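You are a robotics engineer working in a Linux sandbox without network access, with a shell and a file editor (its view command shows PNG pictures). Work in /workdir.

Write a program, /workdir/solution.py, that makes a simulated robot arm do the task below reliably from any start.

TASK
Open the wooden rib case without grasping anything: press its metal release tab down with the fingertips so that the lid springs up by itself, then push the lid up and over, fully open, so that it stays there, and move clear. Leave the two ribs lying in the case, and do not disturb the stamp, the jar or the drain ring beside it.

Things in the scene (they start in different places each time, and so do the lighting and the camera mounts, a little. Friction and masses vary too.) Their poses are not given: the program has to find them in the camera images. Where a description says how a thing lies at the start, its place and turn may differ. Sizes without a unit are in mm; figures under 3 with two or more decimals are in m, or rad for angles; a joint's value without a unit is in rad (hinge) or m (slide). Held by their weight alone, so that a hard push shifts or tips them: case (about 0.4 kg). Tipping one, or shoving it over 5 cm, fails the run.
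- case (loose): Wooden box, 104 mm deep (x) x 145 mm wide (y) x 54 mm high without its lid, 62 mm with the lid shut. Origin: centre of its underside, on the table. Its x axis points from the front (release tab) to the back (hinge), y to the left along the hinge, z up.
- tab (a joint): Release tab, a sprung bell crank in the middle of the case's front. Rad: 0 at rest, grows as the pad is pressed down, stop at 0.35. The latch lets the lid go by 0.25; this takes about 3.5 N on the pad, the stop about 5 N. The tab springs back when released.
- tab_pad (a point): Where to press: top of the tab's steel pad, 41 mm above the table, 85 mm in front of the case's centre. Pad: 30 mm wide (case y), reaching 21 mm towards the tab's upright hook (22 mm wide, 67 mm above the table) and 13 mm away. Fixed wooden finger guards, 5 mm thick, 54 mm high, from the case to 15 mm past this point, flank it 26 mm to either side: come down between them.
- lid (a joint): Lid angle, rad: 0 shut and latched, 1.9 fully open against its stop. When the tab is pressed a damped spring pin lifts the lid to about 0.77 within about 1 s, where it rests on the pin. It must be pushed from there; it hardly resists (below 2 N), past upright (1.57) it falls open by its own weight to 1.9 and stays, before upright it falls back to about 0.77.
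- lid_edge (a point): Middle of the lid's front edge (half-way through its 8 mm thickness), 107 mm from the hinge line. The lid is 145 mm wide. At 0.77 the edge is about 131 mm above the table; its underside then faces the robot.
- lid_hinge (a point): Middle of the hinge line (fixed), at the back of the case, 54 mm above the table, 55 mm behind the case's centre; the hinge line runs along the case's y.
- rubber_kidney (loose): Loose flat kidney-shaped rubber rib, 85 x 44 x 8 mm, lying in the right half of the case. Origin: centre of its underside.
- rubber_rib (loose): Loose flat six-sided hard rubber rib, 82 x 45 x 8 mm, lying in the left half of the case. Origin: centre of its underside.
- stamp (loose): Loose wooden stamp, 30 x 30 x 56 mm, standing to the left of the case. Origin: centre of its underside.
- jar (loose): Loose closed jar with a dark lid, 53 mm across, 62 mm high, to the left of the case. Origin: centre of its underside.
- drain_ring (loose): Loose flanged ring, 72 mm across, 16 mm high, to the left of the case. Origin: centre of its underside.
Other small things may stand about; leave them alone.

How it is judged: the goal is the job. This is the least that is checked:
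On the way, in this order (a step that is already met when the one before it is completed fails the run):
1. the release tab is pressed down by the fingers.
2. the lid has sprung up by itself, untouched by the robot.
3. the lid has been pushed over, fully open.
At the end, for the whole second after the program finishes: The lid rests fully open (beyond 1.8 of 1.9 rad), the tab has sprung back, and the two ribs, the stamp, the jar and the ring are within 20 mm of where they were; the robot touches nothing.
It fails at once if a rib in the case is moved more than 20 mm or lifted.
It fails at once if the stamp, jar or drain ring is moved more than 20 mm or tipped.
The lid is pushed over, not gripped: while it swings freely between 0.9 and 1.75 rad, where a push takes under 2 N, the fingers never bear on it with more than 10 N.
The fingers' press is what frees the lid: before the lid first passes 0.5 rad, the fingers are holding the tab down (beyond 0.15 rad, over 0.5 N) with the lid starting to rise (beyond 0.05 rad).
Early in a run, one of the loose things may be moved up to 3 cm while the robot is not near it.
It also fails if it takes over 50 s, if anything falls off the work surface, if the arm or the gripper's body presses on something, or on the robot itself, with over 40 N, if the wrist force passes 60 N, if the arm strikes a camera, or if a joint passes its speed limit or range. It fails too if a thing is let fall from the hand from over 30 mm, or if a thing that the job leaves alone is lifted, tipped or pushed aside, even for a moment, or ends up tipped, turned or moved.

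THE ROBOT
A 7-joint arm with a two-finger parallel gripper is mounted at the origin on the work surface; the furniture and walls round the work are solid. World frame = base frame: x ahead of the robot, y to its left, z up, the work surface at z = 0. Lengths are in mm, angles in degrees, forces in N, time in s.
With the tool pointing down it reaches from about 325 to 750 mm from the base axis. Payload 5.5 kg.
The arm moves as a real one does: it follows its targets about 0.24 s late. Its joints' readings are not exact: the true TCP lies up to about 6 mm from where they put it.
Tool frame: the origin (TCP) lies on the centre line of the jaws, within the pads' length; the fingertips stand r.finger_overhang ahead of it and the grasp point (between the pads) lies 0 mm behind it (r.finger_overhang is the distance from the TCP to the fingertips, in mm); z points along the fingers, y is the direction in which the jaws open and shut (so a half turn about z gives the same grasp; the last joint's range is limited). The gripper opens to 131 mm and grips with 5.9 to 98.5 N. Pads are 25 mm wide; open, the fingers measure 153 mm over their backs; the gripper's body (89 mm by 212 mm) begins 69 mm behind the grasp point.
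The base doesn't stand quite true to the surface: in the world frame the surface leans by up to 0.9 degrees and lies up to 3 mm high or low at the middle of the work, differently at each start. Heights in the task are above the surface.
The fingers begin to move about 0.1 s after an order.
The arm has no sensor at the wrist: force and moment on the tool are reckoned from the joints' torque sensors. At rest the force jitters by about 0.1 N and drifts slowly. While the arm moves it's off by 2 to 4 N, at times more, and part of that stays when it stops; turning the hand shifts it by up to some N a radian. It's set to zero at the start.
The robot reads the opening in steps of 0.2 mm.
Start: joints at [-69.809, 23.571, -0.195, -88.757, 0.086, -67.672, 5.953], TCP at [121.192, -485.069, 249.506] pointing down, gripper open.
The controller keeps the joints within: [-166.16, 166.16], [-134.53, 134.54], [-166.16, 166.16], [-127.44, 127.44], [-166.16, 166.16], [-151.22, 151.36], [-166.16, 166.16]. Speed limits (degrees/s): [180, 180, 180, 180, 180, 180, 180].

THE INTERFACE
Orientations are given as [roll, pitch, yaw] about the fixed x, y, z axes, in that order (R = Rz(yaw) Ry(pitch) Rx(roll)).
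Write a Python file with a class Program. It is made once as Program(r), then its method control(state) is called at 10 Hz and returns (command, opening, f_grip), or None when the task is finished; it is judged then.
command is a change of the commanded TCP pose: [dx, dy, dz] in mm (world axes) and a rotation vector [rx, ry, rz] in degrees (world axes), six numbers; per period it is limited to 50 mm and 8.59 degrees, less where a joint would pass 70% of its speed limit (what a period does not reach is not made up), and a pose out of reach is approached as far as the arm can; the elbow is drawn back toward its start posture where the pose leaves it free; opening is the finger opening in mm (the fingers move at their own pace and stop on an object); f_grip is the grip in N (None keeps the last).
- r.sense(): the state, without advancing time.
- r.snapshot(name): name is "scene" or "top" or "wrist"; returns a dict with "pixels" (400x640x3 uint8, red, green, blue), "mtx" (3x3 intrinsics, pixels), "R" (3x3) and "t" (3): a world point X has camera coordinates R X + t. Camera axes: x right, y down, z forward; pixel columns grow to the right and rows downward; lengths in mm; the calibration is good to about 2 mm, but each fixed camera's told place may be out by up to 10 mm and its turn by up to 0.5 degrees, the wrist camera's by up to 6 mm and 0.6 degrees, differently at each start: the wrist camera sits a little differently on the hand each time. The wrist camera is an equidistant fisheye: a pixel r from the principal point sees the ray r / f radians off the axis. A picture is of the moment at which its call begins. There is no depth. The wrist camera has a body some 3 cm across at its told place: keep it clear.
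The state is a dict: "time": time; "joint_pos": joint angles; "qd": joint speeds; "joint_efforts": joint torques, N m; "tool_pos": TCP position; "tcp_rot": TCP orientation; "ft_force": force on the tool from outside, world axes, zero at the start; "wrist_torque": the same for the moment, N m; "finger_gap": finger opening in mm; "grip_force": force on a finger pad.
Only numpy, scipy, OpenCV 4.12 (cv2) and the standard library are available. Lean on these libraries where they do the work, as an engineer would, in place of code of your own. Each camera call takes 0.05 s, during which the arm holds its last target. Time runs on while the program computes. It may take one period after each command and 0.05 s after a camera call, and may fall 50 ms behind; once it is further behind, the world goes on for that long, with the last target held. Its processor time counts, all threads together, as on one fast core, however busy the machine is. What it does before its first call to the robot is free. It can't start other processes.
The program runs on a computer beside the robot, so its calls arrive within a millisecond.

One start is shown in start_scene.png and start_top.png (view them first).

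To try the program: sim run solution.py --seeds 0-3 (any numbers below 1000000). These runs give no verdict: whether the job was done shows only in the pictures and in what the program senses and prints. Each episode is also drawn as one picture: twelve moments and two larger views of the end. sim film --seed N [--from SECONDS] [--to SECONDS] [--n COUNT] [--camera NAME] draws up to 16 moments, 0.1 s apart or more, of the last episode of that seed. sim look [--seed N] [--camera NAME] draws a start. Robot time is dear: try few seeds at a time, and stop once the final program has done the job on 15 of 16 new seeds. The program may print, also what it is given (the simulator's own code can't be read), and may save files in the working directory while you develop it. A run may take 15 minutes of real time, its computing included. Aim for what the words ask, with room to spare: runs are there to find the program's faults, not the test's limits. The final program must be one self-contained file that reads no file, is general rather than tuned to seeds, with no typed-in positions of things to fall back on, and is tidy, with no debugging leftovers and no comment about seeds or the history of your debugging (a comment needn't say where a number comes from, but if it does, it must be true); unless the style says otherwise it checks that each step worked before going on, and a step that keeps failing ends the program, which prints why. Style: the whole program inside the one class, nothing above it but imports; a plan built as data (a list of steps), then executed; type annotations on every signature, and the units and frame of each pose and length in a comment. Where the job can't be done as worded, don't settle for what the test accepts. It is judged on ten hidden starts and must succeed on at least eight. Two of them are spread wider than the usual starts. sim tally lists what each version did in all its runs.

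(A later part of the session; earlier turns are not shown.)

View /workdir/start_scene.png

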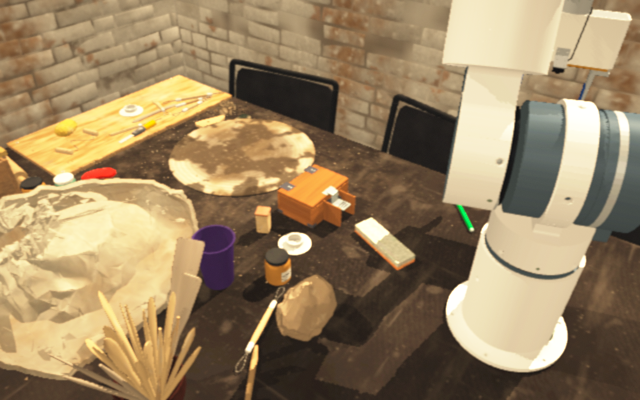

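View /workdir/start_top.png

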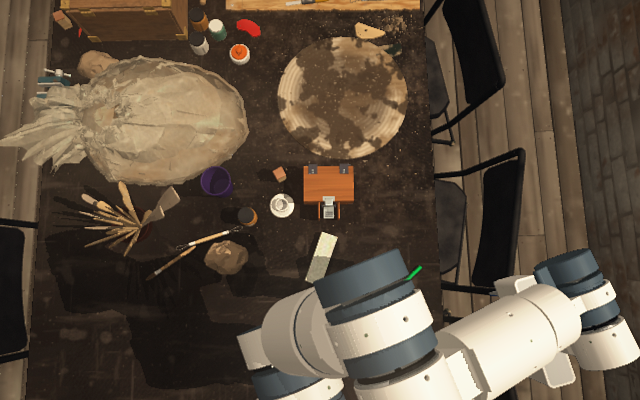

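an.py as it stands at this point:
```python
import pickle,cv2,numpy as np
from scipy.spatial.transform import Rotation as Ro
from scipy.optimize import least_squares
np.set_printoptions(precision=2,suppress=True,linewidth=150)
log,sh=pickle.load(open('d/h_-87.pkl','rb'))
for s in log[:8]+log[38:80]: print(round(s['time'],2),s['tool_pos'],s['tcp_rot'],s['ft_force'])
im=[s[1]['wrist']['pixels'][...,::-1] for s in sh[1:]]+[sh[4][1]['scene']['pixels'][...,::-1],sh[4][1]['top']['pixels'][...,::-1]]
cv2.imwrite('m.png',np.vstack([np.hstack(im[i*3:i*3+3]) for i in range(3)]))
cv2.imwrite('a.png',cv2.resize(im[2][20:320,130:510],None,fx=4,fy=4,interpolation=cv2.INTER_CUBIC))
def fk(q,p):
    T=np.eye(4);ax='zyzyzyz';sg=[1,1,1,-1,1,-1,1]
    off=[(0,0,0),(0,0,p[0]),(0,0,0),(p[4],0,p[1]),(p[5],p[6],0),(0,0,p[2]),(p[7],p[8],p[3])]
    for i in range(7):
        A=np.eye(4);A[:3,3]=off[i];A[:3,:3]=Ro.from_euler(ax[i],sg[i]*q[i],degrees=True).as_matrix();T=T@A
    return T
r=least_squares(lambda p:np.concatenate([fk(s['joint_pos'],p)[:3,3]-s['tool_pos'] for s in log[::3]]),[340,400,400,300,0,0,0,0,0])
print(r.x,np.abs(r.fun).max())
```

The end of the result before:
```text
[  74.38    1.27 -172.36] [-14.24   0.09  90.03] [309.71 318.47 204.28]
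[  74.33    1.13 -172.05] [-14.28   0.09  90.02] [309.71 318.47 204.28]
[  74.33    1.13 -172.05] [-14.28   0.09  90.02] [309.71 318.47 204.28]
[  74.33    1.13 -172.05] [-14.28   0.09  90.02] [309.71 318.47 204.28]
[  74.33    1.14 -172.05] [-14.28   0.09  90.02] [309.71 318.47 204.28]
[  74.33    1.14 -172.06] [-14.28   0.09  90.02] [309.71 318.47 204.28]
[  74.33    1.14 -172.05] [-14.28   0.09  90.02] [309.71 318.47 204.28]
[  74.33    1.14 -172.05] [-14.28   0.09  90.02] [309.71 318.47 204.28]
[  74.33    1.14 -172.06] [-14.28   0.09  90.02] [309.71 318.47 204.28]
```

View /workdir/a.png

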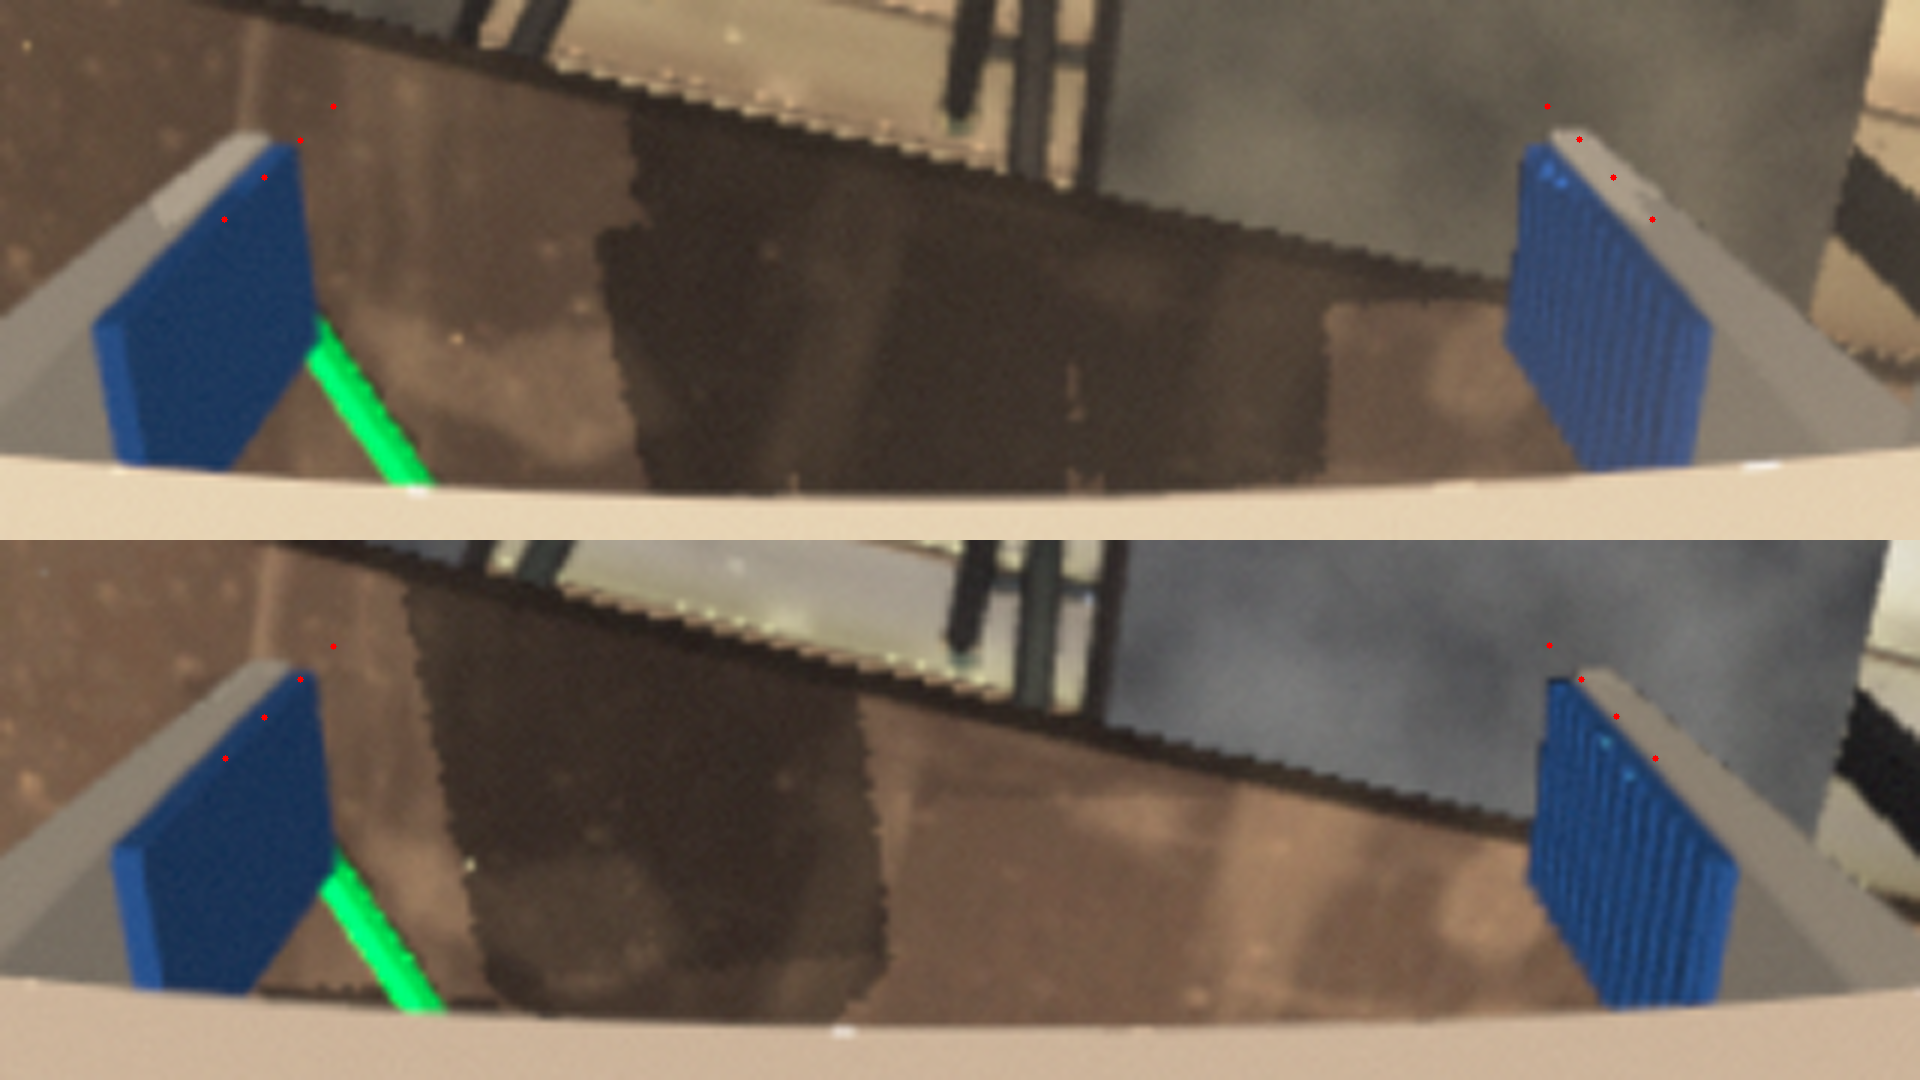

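```bash
cd /workdir; for s in $(seq 10 29); do f=$(sim look --seed $s --camera wrist | awk '{print $2}'); cp $f d/w_$s.png; f=$(sim look --seed $s --camera top | awk '{print $2}'); cp $f d/t_$s.png; done
cat > an3.py <<'E'
import pickle,cv2,numpy as np
from scipy.spatial.transform import Rotation as Ro
from scipy.optimize import least_squares
np.set_printoptions(precision=2,suppress=True,linewidth=150)
st,D=pickle.load(open('d/p0.pkl','rb'));K=D['wrist']['mtx']
c0=np.array([74.33,1.13,-172.05]);Rc=Ro.from_euler('xyz',[-14.28,.09,90.02],degrees=True).as_matrix()
def pr(P,c):
    X=(P-c)@Rc;r=np.hypot(X[:,0],X[:,1])[:,None];return X[:,:2]/r*np.arctan2(r,X[:,2:])*K[0,0]+K[:2,2]
A=[]
for s in range(10,30):
    im=cv2.imread(f'd/w_{s}.png').astype(float)
    m=(im[...,0]-im[...,2]>0.2*(im[...,0]+im[...,2])+5).astype('u1');m[:200]=0
    n,l,stt,cen=cv2.connectedComponentsWithStats(m)
    ids=sorted(np.argsort(-stt[1:,4])[:2]+1,key=lambda i:cen[i,0]);U=[]
    for i,sg in zip(ids,(1,-1)):
        p=np.argwhere(l==i)[:,::-1]
        U+=[p[np.argmax(p@[sg,-1])],p[np.argmax(p@[sg,.25])]]
    U=np.array(U,float)
    r=least_squares(lambda c:(pr(np.array([[c[3],-65.55,11],[-c[3],-65.55,11],[c[3],65.55,11],[-c[3],65.55,11]]),c0+c[:3])-U).ravel(),[0,0,0,12])
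    print(s,U.ravel(),stt[ids,4],r.x,np.abs(r.fun).max().round(2));A.append(r.x)
print(np.mean(A,0),np.std(A,0))
im=[cv2.imread(f'd/t_{s}.png')[90:300,200:480] for s in range(10,30)]
cv2.imwrite('m.png',np.vstack([np.hstack(im[i*5:i*5+5]) for i in range(4)]))
E
python3 an3.py
```

View /workdir/m.png

```text
10 [211. 234. 230. 286. 413. 233. 410. 266.] [1359 1124] [ 9.83  0.27 -5.48 16.23] 10.42
11 [219. 236. 240. 290. 422. 237. 418. 267.] [1359 1206] [11.79 -6.14 -5.13 16.2 ] 11.61
12 [211. 229. 228. 282. 421. 230. 418. 263.] [1440 1282] [ 3.57 -2.23  2.75 15.54] 9.68
13 [218. 231. 236. 287. 427. 232. 423. 265.] [1438 1307] [ 6.08 -6.86  1.66 16.33] 10.93
14 [216. 234. 236. 291. 423. 234. 419. 267.] [1386 1225] [ 9.15 -5.16 -0.73 16.88] 12.11
15 [204. 232. 225. 283. 414. 232. 411. 266.] [1361 1192] [ 5.78  2.03  1.36 15.66] 9.11
16 [211. 237. 234. 295. 420. 237. 417. 269.] [1420 1250] [10.63 -3.01  0.96 16.92] 13.32
17 [210. 226. 229. 277. 422. 227. 418. 261.] [1404 1242] [ 1.34 -2.38  2.53 15.31] 8.28
18 [215. 237. 239. 298. 423. 238. 419. 270.] [1572 1351] [12.32 -5.56 -0.58 17.72] 14.2
19 [209. 230. 220. 271. 416. 232. 412. 265.] [ 958 1220] [ 2.76  1.54  1.78 13.33] 3.3
20 [213. 231. 228. 283. 421. 231. 418. 264.] [1350 1218] [ 4.76 -2.6   2.03 15.43] 9.6
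21 [214. 228. 227. 279. 423. 228. 418. 260.] [1337 1214] [ 2.15 -2.96  2.21 14.93] 9.59
22 [216. 232. 235. 285. 420. 231. 417. 263.] [1333 1185] [ 7.62 -4.1  -3.79 16.  ] 11.14
23 [212. 234. 234. 292. 424. 236. 420. 269.] [1504 1336] [ 8.2  -4.37  3.54 16.8 ] 11.71
24 [207. 223. 221. 266. 413. 222. 410. 254.] [1174 1024] [-1.63  2.59 -1.97 13.53] 6.39
25 [208. 234. 231. 290. 415. 233. 411. 266.] [1497 1225] [ 9.36  0.05 -2.52 16.88] 12.56
26 [212. 237. 236. 296. 418. 239. 415. 272.] [1528 1295] [13.21 -2.82 -2.19 17.67] 12.36
27 [221. 228. 234. 278. 426. 228. 422. 261.] [1233 1163] [ 3.53 -6.7  -1.13 15.16] 8.34
28 [211. 224. 226. 272. 416. 225. 413. 258.] [1275 1102] [ 1.23 -0.07 -2.71 14.79] 7.27
29 [214. 237. 237. 296. 421. 236. 418. 267.] [1527 1322] [11.2  -4.5  -1.12 17.08] 14.72
[ 6.65 -2.65 -0.43 15.92] [4.19 2.82 2.62 1.18]
```

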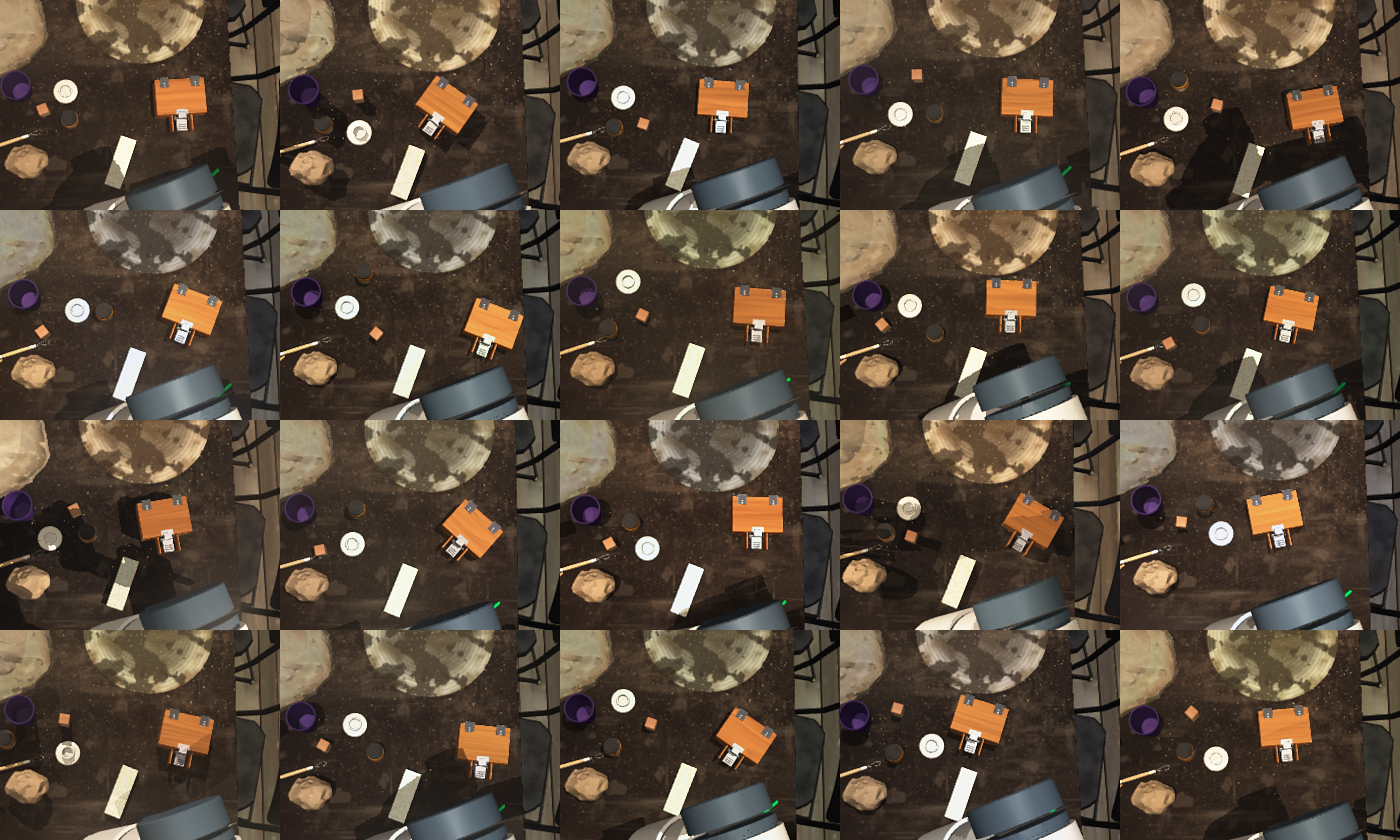

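```bash
cd /workdir; sed -i "s/m=(im\[...,0\]-im\[...,2\]>0.2\*(im\[...,0\]+im\[...,2\])+5)/m=((im[...,0]-im[...,2]>0.2*(im[...,0]+im[...,2])+5)\&(im[...,0]>im[...,1]))/" an3.py; python3 an3.py
```

```text
10 [211. 234. 214. 265. 413. 233. 410. 266.] [1219 1124] [ 2.9   3.15  1.19 11.42] 0.59
11 [219. 236. 223. 266. 422. 237. 418. 267.] [1201 1206] [ 4.15 -2.83  1.58 10.78] 0.72
12 [211. 229. 215. 262. 421. 230. 418. 263.] [1312 1282] [-2.11  0.12  7.51 11.31] 0.56
13 [218. 231. 222. 264. 427. 232. 423. 265.] [1297 1307] [-0.35 -4.17  6.59 11.44] 0.78
14 [216. 234. 219. 267. 423. 234. 419. 267.] [1233 1225] [ 1.76 -1.95  5.69 11.55] 0.44
15 [204. 232. 208. 262. 414. 232. 411. 266.] [1220 1192] [-0.97  4.92  8.09 10.99] 1.71
16 [211. 237. 216. 268. 420. 237. 417. 269.] [1252 1250] [ 2.52  0.31  7.59 11.  ] 0.57
17 [210. 226. 214. 259. 422. 227. 418. 261.] [1270 1242] [-4.3   0.29  8.32 11.37] 1.01
18 [215. 237. 218. 269. 423. 238. 419. 270.] [1378 1351] [ 3.18 -1.59  7.28 11.19] 0.64
19 [209. 230. 213. 263. 416. 232. 412. 265.] [ 921 1220] [ 0.09  2.75  4.63 11.54] 0.97
20 [213. 231. 217. 264. 421. 231. 418. 264.] [1245 1218] [-0.45 -0.56  5.97 11.44] 0.39
21 [214. 228. 218. 260. 423. 228. 418. 260.] [1227 1214] [-2.59 -1.26  5.23 11.09] 0.71
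22 [216. 232. 220. 264. 420. 231. 417. 263.] [1196 1185] [ 1.08 -1.27  2.15 11.32] 0.42
23 [212. 234. 217. 267. 424. 236. 420. 269.] [1337 1336] [ 0.82 -1.23  9.62 11.37] 1.12
24 [207. 223. 211. 254. 413. 222. 410. 254.] [1087 1024] [-5.45  4.3   2.23 10.9 ] 0.54
25 [208. 234. 213. 264. 415. 233. 411. 266.] [1317 1225] [ 1.34  3.27  4.55 11.1 ] 0.87
26 [212. 237. 216. 268. 418. 239. 415. 272.] [1335 1295] [ 4.28  0.87  5.54 11.31] 1.97
27 [221. 228. 224. 261. 426. 228. 422. 261.] [1131 1163] [-1.17 -4.75  2.53 11.57] 0.3
28 [211. 224. 215. 256. 416. 225. 413. 258.] [1166 1102] [-3.49  1.9   1.71 11.34] 0.92
29 [214. 237. 218. 269. 421. 236. 418. 267.] [1353 1322] [ 2.81 -0.93  6.06 11.05] 0.95
[ 0.2   0.07  5.2  11.25] [2.72 2.6  2.49 0.22]
```

```bash
cd /workdir; cat > solution.py <<'E'
from typing import Any, Iterator, Optional

import cv2
import numpy as np
from scipy.ndimage import map_coordinates
from scipy.optimize import least_squares
from scipy.spatial.transform import Rotation


class Program:
    """Opens the rib case with the shut fingers: presses the tab, then pushes the lid over.

    Lengths are in mm, angles in rad, forces in N, times in s, unless a comment says otherwise.
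    World frame: the robot's base. Tool frame: at the TCP, z along the fingers, y along the jaws.
    Case frame: centre of the case's underside, x from the tab to the hinge, y left, z up.
    A pose is (position in mm, Rotation). An action raises RuntimeError when its check fails.
    """

    # The case (mm, case frame).
    HALF_DEPTH = 52.0
    HALF_WIDTH = 72.5
    LID_TOP = 62.0
    LID_LENGTH = 107.0
    LID_THICKNESS = 8.0
    HINGE = np.array([55.0, 0.0, 54.0])
    PAD_TOP = 41.0

    # The hand (mm, tool frame).
    FINGER_HALF_WIDTH = 12.5
    MARK_X = 11.25  # the far corners of a blue finger pad, as the wrist camera sees them,
    MARK_Z = 6.0    # lie at x = +-MARK_X, z = MARK_Z

    # Places for the middle of the fingertips (mm, case frame).
    LOOKOUT = (-60.0, 0.0, 200.0)  # clear of everything, whole case in view
    ABOVE_PAD = (-92.0, 0.0, 85.0)  # over the pad's outer part, away from the hook and the lid
    PRESS_START = (-92.0, 0.0, PAD_TOP + 6.0)
    PRESS_END = (-92.0, 0.0, PAD_TOP - 17.0)  # never deeper than this

    # Lid angles (rad).
    LID_RISING = 0.08
    LID_SPRUNG = 0.65
    LID_PUSHED = 1.70  # past upright, short of the stop
    LID_OPEN = 1.82

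    PERIOD = 0.1  # s
    GRIP = 10.0  # N

    def __init__(self, r: Any) -> None:
        self.robot = r
        self.state: dict = {}
        self.opening = 131.0  # mm, ordered finger opening
        self.target = (np.zeros(3), Rotation.identity())  # commanded TCP pose (mm, world)
        self.case = (np.zeros(3), Rotation.identity())  # case pose (mm, world), once found
        self.mount_error = np.zeros(3)  # true minus told place of the wrist camera (mm, its frame)
        self.lid = 0.0  # rad, as last seen

        # Each step: name, number of tries, actions with their arguments (speeds in mm/s).
        self.plan = [
            ("calibrate the wrist camera", 3, [
                (self.sync, 0.1),
                (self.calibrate_wrist_camera,),
            ]),
            ("find the case", 3, [
                (self.wait, 0.2),
                (self.find_case, "top"),
            ]),
            ("measure the case from close by", 3, [
                (self.shut_fingers,),
                (self.move, self.LOOKOUT, 170.0),
                (self.sync, 0.5),
                (self.find_case, "wrist"),
                (self.fit_case,),
            ]),
            ("press the tab", 3, [
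                (self.move, self.ABOVE_PAD, 80.0),
                (self.sync, 0.8),
                (self.fit_case,),
                (self.move, self.ABOVE_PAD, 30.0),
                (self.move, self.PRESS_START, 25.0),
                (self.press_until_lid_rises,),
                (self.await_lid, self.LID_SPRUNG),
            ]),
            ("let the tab go", 2, [
                (self.move, self.ABOVE_PAD, 40.0),
                (self.await_lid, self.LID_SPRUNG),
            ]),
            ("push the lid over and move clear", 2, [
                (self.push_lid,),
                (self.move, self.LOOKOUT, 80.0),
                (self.await_lid, self.LID_OPEN),
            ]),
        ]
        self.commands = self.execute()

    # ------------------------------------------------------------------ running the plan

    def control(self, state: dict) -> Optional[tuple]:
        self.state = state
        command = next(self.commands, None)
        return None if command is None else (command, self.opening, self.GRIP)

    def execute(self) -> Iterator[np.ndarray]:
        """Runs the steps in order; a step that fails starts again from its first action."""
        for name, tries, actions in self.plan:
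            for attempt in range(1, tries + 1):
                try:
                    for action, *arguments in actions:
                        yield from action(*arguments) or ()
                    break
                except RuntimeError as fault:
                    print(f"{name}: try {attempt} of {tries} failed: {fault}")
            else:
                print(f"Stopped: could not {name}.")
                return
        print(f"Done: the lid rests at {self.lid:.2f} rad.")

    # ------------------------------------------------------------------ motion

    def tool_pose(self) -> tuple:
        """The TCP pose as read (mm, world)."""
        turn = Rotation.from_euler("xyz", self.state["tcp_rot"], degrees=True)
        return np.array(self.state["tool_pos"], float), turn

    def lean(self) -> float:
        """How far (rad) the hand leans back, out of the lid's way, as the elbow's range allows."""
        origin, turn = self.case
        reach = np.hypot(*(origin + turn.apply(self.PRESS_START))[:2])  # mm from the base axis
        return float(np.radians(np.clip((reach - 345.0) / 7.0, 0.0, 7.0)))

    def hand_pose(self, tips: Any) -> tuple:
        """The TCP pose (mm, world) that puts the fingertips at `tips` (mm, case frame)."""
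        origin, turn = self.case
        hand = turn * Rotation.from_euler("xy", [np.pi, -self.lean()])
        return origin + turn.apply(tips) - hand.apply([0, 0, self.robot.finger_overhang]), hand

    def command(self, position: np.ndarray, turn: Rotation) -> np.ndarray:
        """The change (mm and degrees, world) that makes this TCP pose (mm, world) the target."""
        shift = position - self.target[0]
        twist = (turn * self.target[1].inv()).as_rotvec(degrees=True)
        self.target = (position, turn)
        return np.concatenate([shift, twist])

    def ramp(self, duration: float) -> np.ndarray:
        """Progress from 0 to 1, one value per period, starting and ending gently."""
        count = max(3, int(np.ceil(duration / self.PERIOD)))
        return (1 - np.cos(np.pi * np.arange(1, count + 1) / count)) / 2

    def wait(self, duration: float) -> Iterator[np.ndarray]:
        for _ in range(round(duration / self.PERIOD)):
            yield np.zeros(6)

    def sync(self, duration: float) -> Iterator[np.ndarray]:
        """Takes the resting arm's mean pose for the target, so that no offset builds up."""
        poses = []
        for rest in self.wait(duration):
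            yield rest
            poses.append(self.tool_pose())
        positions, turns = zip(*poses)
        self.target = (np.mean(positions, axis=0), Rotation.concatenate(turns).mean())

    def shut_fingers(self) -> None:
        self.opening = 0.0

    def move(self, tips: Any, speed: float) -> Iterator[np.ndarray]:
        """Takes the fingertips to `tips` (mm, case frame) at a mean `speed` (mm/s)."""
        (start, start_turn), (goal, goal_turn) = self.target, self.hand_pose(tips)
        twist = (goal_turn * start_turn.inv()).as_rotvec()
        duration = max(np.linalg.norm(goal - start) / speed, np.linalg.norm(twist) / 0.6)
        # Cylindrical coordinates (mm, rad, mm; world) keep a long move away from the base.
        first, last = (np.array([np.hypot(x, y), np.arctan2(y, x), z]) for x, y, z in (start, goal))
        for share in self.ramp(duration):
            radius, bearing, height = first + share * (last - first)
            position = np.array([radius * np.cos(bearing), radius * np.sin(bearing), height])
            yield self.command(position, Rotation.from_rotvec(share * twist) * start_turn)
        yield from self.wait(0.5)
        miss = np.linalg.norm(self.tool_pose()[0] - goal)  # mm
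        if miss > 15.0:
            self.target = self.tool_pose()
            raise RuntimeError(f"the hand stopped {miss:.0f} mm from its goal")

    def press_until_lid_rises(self) -> Iterator[np.ndarray]:
        """Creeps down on the pad, watching the lid: the latch is too light to feel reliably."""
        if self.state["finger_gap"] > 3.0:
            raise RuntimeError("the fingers are not shut")
        unloaded = self.state["ft_force"][2]  # N, world z
        x, y, top = self.PRESS_START  # mm, case frame
        for height in np.arange(top, self.PRESS_END[2], -0.5):
            yield self.command(*self.hand_pose((x, y, height)))
            if self.lid_angle(0.0, 1.0) > self.LID_RISING:
                return
            if self.state["ft_force"][2] - unloaded > 12.0:
                raise RuntimeError("the fingers met something hard and the lid stayed shut")
        raise RuntimeError("the lid stayed shut at the full depth of the press")

    def push_point(self, angle: float, overlap: float) -> np.ndarray:
        """Fingertip place (mm, case frame) with the fingers' side on the edge of a lid at
        `angle` (rad) and the tips `overlap` mm beyond that edge."""
        edge = self.HINGE + self.LID_LENGTH * np.array([-np.cos(angle), 0.0, np.sin(angle)])
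        lean = Rotation.from_euler("y", -self.lean())
        return edge - lean.apply([self.FINGER_HALF_WIDTH, 0.0, overlap])

    def push_lid(self) -> Iterator[np.ndarray]:
        """Follows the arc of the lid's edge to past upright. The fingers slide up the edge
        as they go, so that friction lifts the lid instead of jamming it."""
        if not self.lid >= self.LID_SPRUNG:
            raise RuntimeError("the lid is not seen standing up")
        first = np.array([self.lid - 0.25, 28.0])  # angle (rad) and overlap (mm)
        last = np.array([self.LID_PUSHED, 17.0])
        start = self.push_point(*first)
        yield from self.move(start - [10.0, 0.0, 0.0], 50.0)
        yield from self.move(start, 30.0)
        unloaded = np.array(self.state["ft_force"])  # N, world
        for share in self.ramp(4.5):
            yield self.command(*self.hand_pose(self.push_point(*(first + share * (last - first)))))
            if np.linalg.norm(self.state["ft_force"] - unloaded) > 9.0:
                print("The lid resists: push broken off.")
                break
        yield from self.wait(0.8)

    def await_lid(self, least: float) -> Iterator[np.ndarray]:
        """Holds still until the lid is seen at rest, open by at least `least` (rad)."""
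        self.lid = np.nan
        for _ in range(10):
            before, self.lid = self.lid, self.lid_angle(0.3, 2.0)
            if self.lid >= least and abs(self.lid - before) < 0.025:
                return
            yield from self.wait(0.2)
        raise RuntimeError(f"the lid is seen at {self.lid:.2f} rad, not beyond {least:.2f}")

    # ------------------------------------------------------------------ vision

    def look(self, camera: str) -> dict:
        """A picture with its calibration, plus "wood": red minus blue, high on the case."""
        view = dict(self.robot.snapshot(camera))
        view["fisheye"] = camera == "wrist"
        if view["fisheye"]:
            view["t"] = view["t"] - self.mount_error
        view["wood"] = view["pixels"][..., 0].astype(np.float32) - view["pixels"][..., 2]
        return view

    @staticmethod
    def project(view: dict, points: np.ndarray) -> np.ndarray:
        """Pixels (column, row) of points (mm, world)."""
        rays = points @ view["R"].T + view["t"]
        across, depth = rays[..., :2], rays[..., 2:]
        if view["fisheye"]:
            radius = np.linalg.norm(across, axis=-1, keepdims=True) + 1e-9
            plane = across / radius * np.arctan2(radius, depth)
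        else:
            plane = across / depth
        return plane * np.diag(view["mtx"])[:2] + view["mtx"][:2, 2]

    @staticmethod
    def wood_at(view: dict, pixels: np.ndarray) -> np.ndarray:
        return map_coordinates(view["wood"], [pixels[..., 1], pixels[..., 0]], order=1)

    def edge_pixels(self, view: dict, pose: tuple, points: np.ndarray, outward: np.ndarray) -> tuple:
        """Pixels and outward unit normals in the picture of edge points and their outward
        directions (mm, case frame), for a case at `pose` (mm, world)."""
        origin, matrix = pose[0], pose[1].as_matrix()
        pixels = self.project(view, points @ matrix.T + origin)
        along = np.cross(outward[0], outward[1])
        tangent = self.project(view, (points + along) @ matrix.T + origin) - pixels
        beyond = self.project(view, (points + outward[0]) @ matrix.T + origin) - pixels
        normals = tangent[..., ::-1] * [1, -1]
        normals *= np.sign(np.sum(normals * beyond, axis=-1, keepdims=True))
        return pixels, normals / (np.linalg.norm(normals, axis=-1, keepdims=True) + 1e-9)

    def calibrate_wrist_camera(self) -> None:
        """Finds where the wrist camera really sits from the far corners of the open blue pads."""
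        view = self.look("wrist")
        position, turn = self.tool_pose()
        red, green, blue = np.moveaxis(view["pixels"].astype(np.float32), -1, 0)
        is_pad = (blue - red > 0.2 * (blue + red) + 5) & (blue > green)
        marks, seen = [], []
        for side in (-1, 1):
            y = side * self.state["finger_gap"] / 2  # mm, tool frame
            corners = position + turn.apply([[x, y, self.MARK_Z] for x in (self.MARK_X, -self.MARK_X)])
            column, row = self.project(view, corners).mean(axis=0).astype(int)
            window = is_pad[row - 40:row + 50, column - 50:column + 50].astype(np.uint8)
            count, labels, stats, _ = cv2.connectedComponentsWithStats(window)
            if count < 2:
                raise RuntimeError("a finger pad is not in view")
            largest = 1 + np.argmax(stats[1:, cv2.CC_STAT_AREA])
            pad = np.argwhere(labels == largest)[:, ::-1] + [column - 50, row - 40]
            marks.extend(corners)
            seen.extend(pad[np.argmax(pad @ [-side, down])] for down in (-1.0, 0.25))

        def misses(error: np.ndarray) -> np.ndarray:
            return (self.project({**view, "t": view["t"] - error}, np.array(marks)) - seen).ravel()

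        fit = least_squares(misses, np.zeros(3), loss="soft_l1")
        if np.abs(fit.fun).max() > 5.0 or np.linalg.norm(fit.x) > 14.0:
            raise RuntimeError("the finger pads do not look as they should")
        self.mount_error = fit.x

    def case_template(self, cell: float) -> np.ndarray:
        """The wood of the shut case seen from above; rows along case x, columns along case y,
        `cell` mm each."""
        axis = np.arange(-112.0, 112.0 + cell / 2, cell)  # mm, case frame
        x, y = np.meshgrid(axis, np.abs(axis), indexing="ij")
        lid = (np.abs(x) < self.HALF_DEPTH) & (y < self.HALF_WIDTH)
        hinges = (x > 28) & (np.abs(y - 48) < 13)
        catch = (x < -38) & (y < 17)
        guards = (x > -100) & (x < 0) & (np.abs(y - 28.5) < 3)
        return (lid & ~hinges & ~catch | guards).astype(np.float32)

    def find_case(self, camera: str) -> None:
        """Rough case pose: matches the template, at all turns, to a plan view at lid height."""
        view = self.look(camera)
        cell = 4.0  # mm
        # The region searched (mm, world): around the last estimate, or all in front of the arm.
        if view["fisheye"]:
            low, high = self.case[0][:2] - 180.0, self.case[0][:2] + 180.0
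        else:
            low, high = np.array([130.0, -600.0]), np.array([850.0, 600.0])
        x, y = np.meshgrid(*(np.arange(a, b, cell) for a, b in zip(low, high)), indexing="ij")
        plane = np.stack([x, y, np.full_like(x, self.LID_TOP)], axis=-1)
        plan_view = np.clip(self.wood_at(view, self.project(view, plane)), 0, 130)
        template = self.case_template(cell)
        middle = len(template) // 2
        matches = []
        for yaw in range(-180, 180, 5):  # degrees
            warp = cv2.getRotationMatrix2D((middle, middle), yaw, 1.0)
            turned = cv2.warpAffine(template, warp, template.shape)
            _, score, _, (column, row) = cv2.minMaxLoc(
                cv2.matchTemplate(plan_view, turned, cv2.TM_CCOEFF_NORMED))
            matches.append((score, yaw, row + middle, column + middle))
        score, yaw, row, column = max(matches)
        if score < 0.55:
            raise RuntimeError(f"nothing in the {camera} picture looks like the case")
        origin = np.array([x[row, column], y[row, column], 0.0])
        self.case = (origin, Rotation.from_euler("z", yaw, degrees=True))

    def fit_case(self) -> None:
        """Exact case pose: fits the outline of the shut lid to the wrist picture."""
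        view = self.look("wrist")
        depth, width = self.HALF_DEPTH, self.HALF_WIDTH
        # Stretches of the outline that no fitting covers: x, y (mm, case frame), outward x, y.
        outline = [(x, s * width, 0, s) for x in np.linspace(-46, 46, 24) for s in (-1, 1)]
        outline += [(-depth, s * y, -1, 0) for y in np.linspace(37, 68, 12) for s in (-1, 1)]
        outline += [(depth, y, 1, 0) for y in np.linspace(-28, 28, 20)]
        outline = np.array(outline, float)
        points = np.insert(outline[:, :2], 2, self.LID_TOP, axis=1)
        outward = np.insert(outline[:, 2:], 2, 0.0, axis=1)
        along = np.cross(outward, [0.0, 0.0, 1.0])

        def pose_of(values: np.ndarray) -> tuple:
            return values[:3], Rotation.from_euler("xyz", values[3:])

        def misses(values: np.ndarray) -> np.ndarray:
            origin, turn = pose_of(values)
            offsets = self.project(view, origin + turn.apply(points)) - edges
            levelness = values[3:5] / 0.005  # the case stands nearly level
            return np.concatenate([np.sum(offsets * normals, axis=1), levelness])

        values = np.concatenate([self.case[0], self.case[1].as_euler("xyz")])
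        for span in (14.0, 6.0, 3.0):  # pixels searched to either side of the outline
            pixels, normals = self.edge_pixels(view, pose_of(values), points, outward, along)
            offsets = np.arange(-span, span + 0.1, 0.25)
            probes = pixels[:, None] + offsets[:, None] * normals[:, None]
            steps = (self.wood_at(view, probes - normals[:, None])
                     - self.wood_at(view, probes + normals[:, None]))
            weights = np.clip(steps - 0.7 * steps.max(axis=1, keepdims=True), 0, None) + 1e-9
            edges = pixels + (weights @ offsets / weights.sum(axis=1))[:, None] * normals
            fit = least_squares(misses, values, loss="cauchy", x_scale=[1, 1, 1, 0.01, 0.01, 0.01])
            values = fit.x
        agreement = np.mean((np.abs(fit.fun[:-2]) < 1.5) & (steps.max(axis=1) > 12))
        if agreement < 0.7 or abs(values[2]) > 25.0:
            raise RuntimeError("the outline of the shut lid does not fit the wrist picture")
        self.case = pose_of(values)

    def lid_angle(self, low: float, high: float) -> float:
        """The angle (rad) in this range at which the lid's outline best fits the wrist picture;
        NaN if it fits at none."""
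        view = self.look("wrist")
        angles = np.arange(low, high, 0.01)
        sin, cos, zero = np.sin(angles), np.cos(angles), np.zeros_like(angles)
        # Per angle (case frame): directions from hinge to edge and from underside to top.
        lengthwise = np.stack([-cos, zero, sin], axis=-1)[:, None]
        upward = np.stack([sin, zero, cos], axis=-1)[:, None]
        sideways = np.array([0.0, 1.0, 0.0])
        eye = self.case[1].inv().apply(-view["R"].T @ view["t"] - self.case[0]) - self.HINGE
        sees_top = upward @ eye > self.LID_THICKNESS / 2
        sees_front = lengthwise @ eye > self.LID_LENGTH
        near_face = self.HINGE + self.LID_THICKNESS * sees_top[..., None] * upward
        front_face = self.HINGE + self.LID_THICKNESS * (sees_top ^ sees_front)[..., None] * upward
        radii = np.linspace(35.0, 104.0, 16)[:, None]  # mm from the hinge
        spread = np.array([-68.0, -60, -52, -44, 44, 52, 60, 68])[:, None]  # mm, case y
        sides = [(near_face + radii * lengthwise + s * self.HALF_WIDTH * sideways,
                  s * sideways, lengthwise) for s in (-1, 1)]
        front = (front_face + self.LID_LENGTH * lengthwise + spread * sideways,
                 lengthwise - 0.0, sideways)
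        votes = []
        for points, outward, along in sides + [front]:
            pixels, normals = self.edge_pixels(view, self.case, points, outward, along)
            step = self.wood_at(view, pixels - 2 * normals) - self.wood_at(view, pixels + 2 * normals)
            votes.append(np.tanh(step / 50.0))
        scores = np.hstack(votes).mean(axis=1)
        self.dbg = (angles, scores)
        return float(angles[np.argmax(scores)]) if scores.max() > 0.3 else np.nan
E
python3 - <<'E'
s=open('/workdir/solution.py').read()
a=s.index("    def edge_pixels");b=s.index("    def calibrate_wrist_camera")
s=s[:a]+'''    def edge_pixels(self, view: dict, pose: tuple, points: np.ndarray, outward: np.ndarray,
                    along: np.ndarray) -> tuple:
        """Pixels and outward unit normals, in the picture, of points on an edge (mm, case frame)
        with its outward and lengthwise directions, for a case at `pose` (mm, world)."""
        origin, matrix = pose[0], pose[1].as_matrix()
        pixels, beyond, further = (self.project(view, (points + shift) @ matrix.T + origin)
                                   for shift in (0.0, outward, along))
        normals = (further - pixels)[..., ::-1] * [1, -1]
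        normals *= np.sign(np.sum(normals * (beyond - pixels), axis=-1, keepdims=True))
        return pixels, normals / (np.linalg.norm(normals, axis=-1, keepdims=True) + 1e-9)

'''+s[b:]
s=s.replace('''        front = (front_face + self.LID_LENGTH * lengthwise + spread * sideways,
                 lengthwise - 0.0, sideways)
''','''        front = (front_face + self.LID_LENGTH * lengthwise + spread * sideways, lengthwise, sideways)
''')
open('/workdir/solution.py','w').write(s)
E
cat > off.py <<'E'
import pickle,cv2,numpy as np,time
from solution import Program
np.set_printoptions(precision=2,suppress=True,linewidth=150)
log,sh=pickle.load(open('d/h_-87.pkl','rb'))
class R:
    finger_overhang=11
    def snapshot(s,c): return s.D[c]
r=R();p=Program(r)
def pc(): return p.case[0],p.case[1].as_euler('xyz',degrees=True)
p.state,r.D=sh[0];p.calibrate_wrist_camera();print(p.mount_error)
t=time.time();p.find_case('top');print(pc(),time.time()-t)
for i in (1,2,3,4):
    p.state,r.D=sh[i]
    if i==1:p.find_case('wrist');print(pc())
    t=time.time();p.fit_case();print(pc(),time.time()-t)
    t=time.time();print(p.lid_angle(0,1),p.dbg[1][:12],p.lid_angle(.3,2),p.dbg[1].max(),time.time()-t)
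for s in range(10,30):
    r.D={'top':{**sh[0][1]['top'],'pixels':cv2.imread(f'd/t_{s}.png')[...,::-1]}};p.find_case('top');print(s,pc(),np.degrees(p.lean()))
E
python3 off.py
```

```text
[ 1.   -0.53  0.6 ]
(array([494., -88.,   0.]), array([0., 0., 5.])) 0.058571577072143555
(array([498., -88.,   0.]), array([0., 0., 5.]))
(array([497.2 , -86.28,   4.22]), array([0.  , 0.03, 4.55])) 0.014927387237548828
0.02 [0.98 0.98 0.98 0.98 0.98 0.98 0.98 0.97 0.97 0.95 0.94 0.9 ] nan 0.21720037 0.005754947662353516
(array([496.93, -86.4 ,   3.5 ]), array([-0.02,  0.04,  4.6 ])) 0.009153127670288086
0.0 [0.97 0.97 0.97 0.96 0.96 0.94 0.92 0.89 0.84 0.8  0.75 0.68] nan 0.109664306 0.00570368766784668
(array([496.64, -86.45,   3.56]), array([-0.05,  0.07,  4.65])) 0.009477376937866211
0.0 [0.97 0.97 0.96 0.95 0.93 0.88 0.81 0.72 0.61 0.55 0.48 0.41] nan 0.107906386 0.005299091339111328
(array([496.05, -86.77,   3.84]), array([-0.03,  0.63,  4.57])) 0.013921022415161133
0.01 [0.98 0.98 0.98 0.98 0.97 0.93 0.85 0.77 0.67 0.58 0.51 0.45] nan 0.07466154 0.005482196807861328
10 (array([ 486., -220.,    0.]), array([0., 0., 0.])) 7.0
11 (array([ 462., -176.,    0.]), array([  0.,   0., -35.])) 7.0
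12 (array([ 482., -168.,    0.]), array([ 0.,  0., -5.])) 7.0
13 (array([ 482., -236.,    0.]), array([ 0.,  0., -5.])) 7.0
14 (array([ 450., -256.,    0.]), array([0., 0., 5.])) 7.0
15 (array([ 474., -252.,    0.]), array([  0.,   0., -25.])) 7.0
16 (array([ 434., -312.,    0.]), array([  0.,   0., -25.])) 7.0
17 (array([ 482., -272.,    0.]), array([ 0.,  0., -5.])) 7.0
18 (array([ 510., -192.,    0.]), array([ 0.,  0., -5.])) 7.0
19 (array([ 482., -192.,    0.]), array([  0.,   0., -15.])) 7.0
20 (array([ 482., -172.,    0.]), array([0., 0., 5.])) 7.0
21 (array([ 450., -252.,    0.]), array([  0.,   0., -45.])) 7.0
22 (array([ 490., -268.,    0.]), array([ 0.,  0., -5.])) 7.0
23 (array([ 470., -256.,    0.]), array([  0.,   0., -35.])) 7.0
24 (array([ 498., -144.,    0.]), array([ 0.,  0., 10.])) 7.0
25 (array([ 466., -232.,    0.]), array([  0.,   0., -15.])) 7.0
26 (array([ 434., -284.,    0.]), array([  0.,   0., -10.])) 7.0
27 (array([ 458., -232.,    0.]), array([  0.,   0., -35.])) 7.0
28 (array([ 510., -100.,    0.]), array([  0.,   0., -20.])) 7.0
29 (array([ 486., -172.,    0.]), array([0., 0., 5.])) 7.0
```

```bash
cd /workdir; python3 - <<'E'
s=open('solution.py').read()
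s=s.replace('''            step = self.wood_at(view, pixels - 2 * normals) - self.wood_at(view, pixels + 2 * normals)
            votes.append(np.tanh(step / 50.0))
''','''            for offset in (normals, 2.5 * normals):
                step = self.wood_at(view, pixels - offset) - self.wood_at(view, pixels + offset)
                votes.append(np.tanh(step / 60.0))
''')
open('solution.py','w').write(s)
E
cat > dbg.txt <<'E'

import pickle
np.set_printoptions(precision=1,suppress=True,linewidth=150)
Base=Program
class Program(Base):
    def __init__(s,r):
        s.log=[];s.views=[];s.act='';s.ang=np.nan;s.sc=0
        super().__init__(r)
        def wrap(f):
            def g(*a):
                s.act=f.__name__
                yield from f(*a) or ()
                if s.act in('calibrate_wrist_camera',): print('mount',s.mount_error)
                if s.act in('find_case','fit_case'): print('%.1f'%s.state['time'],s.act,s.case[0],s.case[1].as_euler('xyz',degrees=True))
                if s.act in('press_until_lid_rises','await_lid'): print('%.1f'%s.state['time'],s.act,'tip',s.tip(),'F',s.state['ft_force'],'lid %.2f sc %.2f'%(s.ang,s.sc),'q4 %.0f'%s.state['joint_pos'][3])
            return g
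        s.plan=[(n,t,[(wrap(a[0]),*a[1:]) for a in A]) for n,t,A in s.plan]
    def tip(s):
        p,R=s.tool_pose();return s.case[1].inv().apply(p+R.apply([0,0,11])-s.case[0])
    def look(s,c):
        v=super().look(c);s.views.append((s.state['time'],s.act,{k:v[k] for k in v if k!='wood'},s.case));return v
    def lid_angle(s,a,b):
        s.ang=super().lid_angle(a,b);s.sc=s.dbg[1].max() if hasattr(s,'dbg') else 0;return s.ang
    def control(s,st):
        c=super().control(st)
        s.log.append((st['time'],s.act,s.tip(),s.case[1].inv().apply(st['ft_force']),s.ang,s.sc,st['joint_pos']))
        if c is None:
            n='d/r_%d_%d.pkl'%(s.case[0][0],-s.case[0][1]);print(n);pickle.dump((s.log,s.views),open(n,'wb'))
        return c
E
cat solution.py dbg.txt > dev.py; sim run dev.py --seeds 8
```

```text
seed 8: ran (28.75 s)
  peaks (forces smoothed over 0.04 s; joint_speed as a share of its limit): {'wrist_N': 4.5, 'joint_speed': 0.15}
  printed:
    mount [ 1.  -0.5  0.6]
    0.3 find_case [494. -88.   0.] [0. 0. 5.]
    4.4 find_case [498. -88.   0.] [0. 0. 5.]
    4.4 fit_case [496.9 -86.7   4.2] [0.  0.  4.6]
    7.4 fit_case [496.2 -86.7   3.9] [-0.   0.2  4.6]
    14.7 press_until_lid_rises tip [-91.7  -0.   34.1] F [6.3 1.6 4.2] lid 0.13 sc 0.91 q4 -120
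    15.2 await_lid tip [-91.5  -0.1  33.2] F [6.7 2.1 4.7] lid 0.77 sc 0.78 q4 -120
    17.4 await_lid tip [-91.8  -0.1  85.2] F [ 7.   1.5 -0.7] lid 0.77 sc 0.83 q4 -117
    27.4 await_lid tip [-59.7  -0.  200.1] F [7.4 1.6 0.4] lid 1.90 sc 0.79 q4 -106
    Done: the lid rests at 1.90 rad.
    d/r_496_86.pkl
seed 8 drawn, picture: /workdir/pics/film_3_8.png
1 run
```

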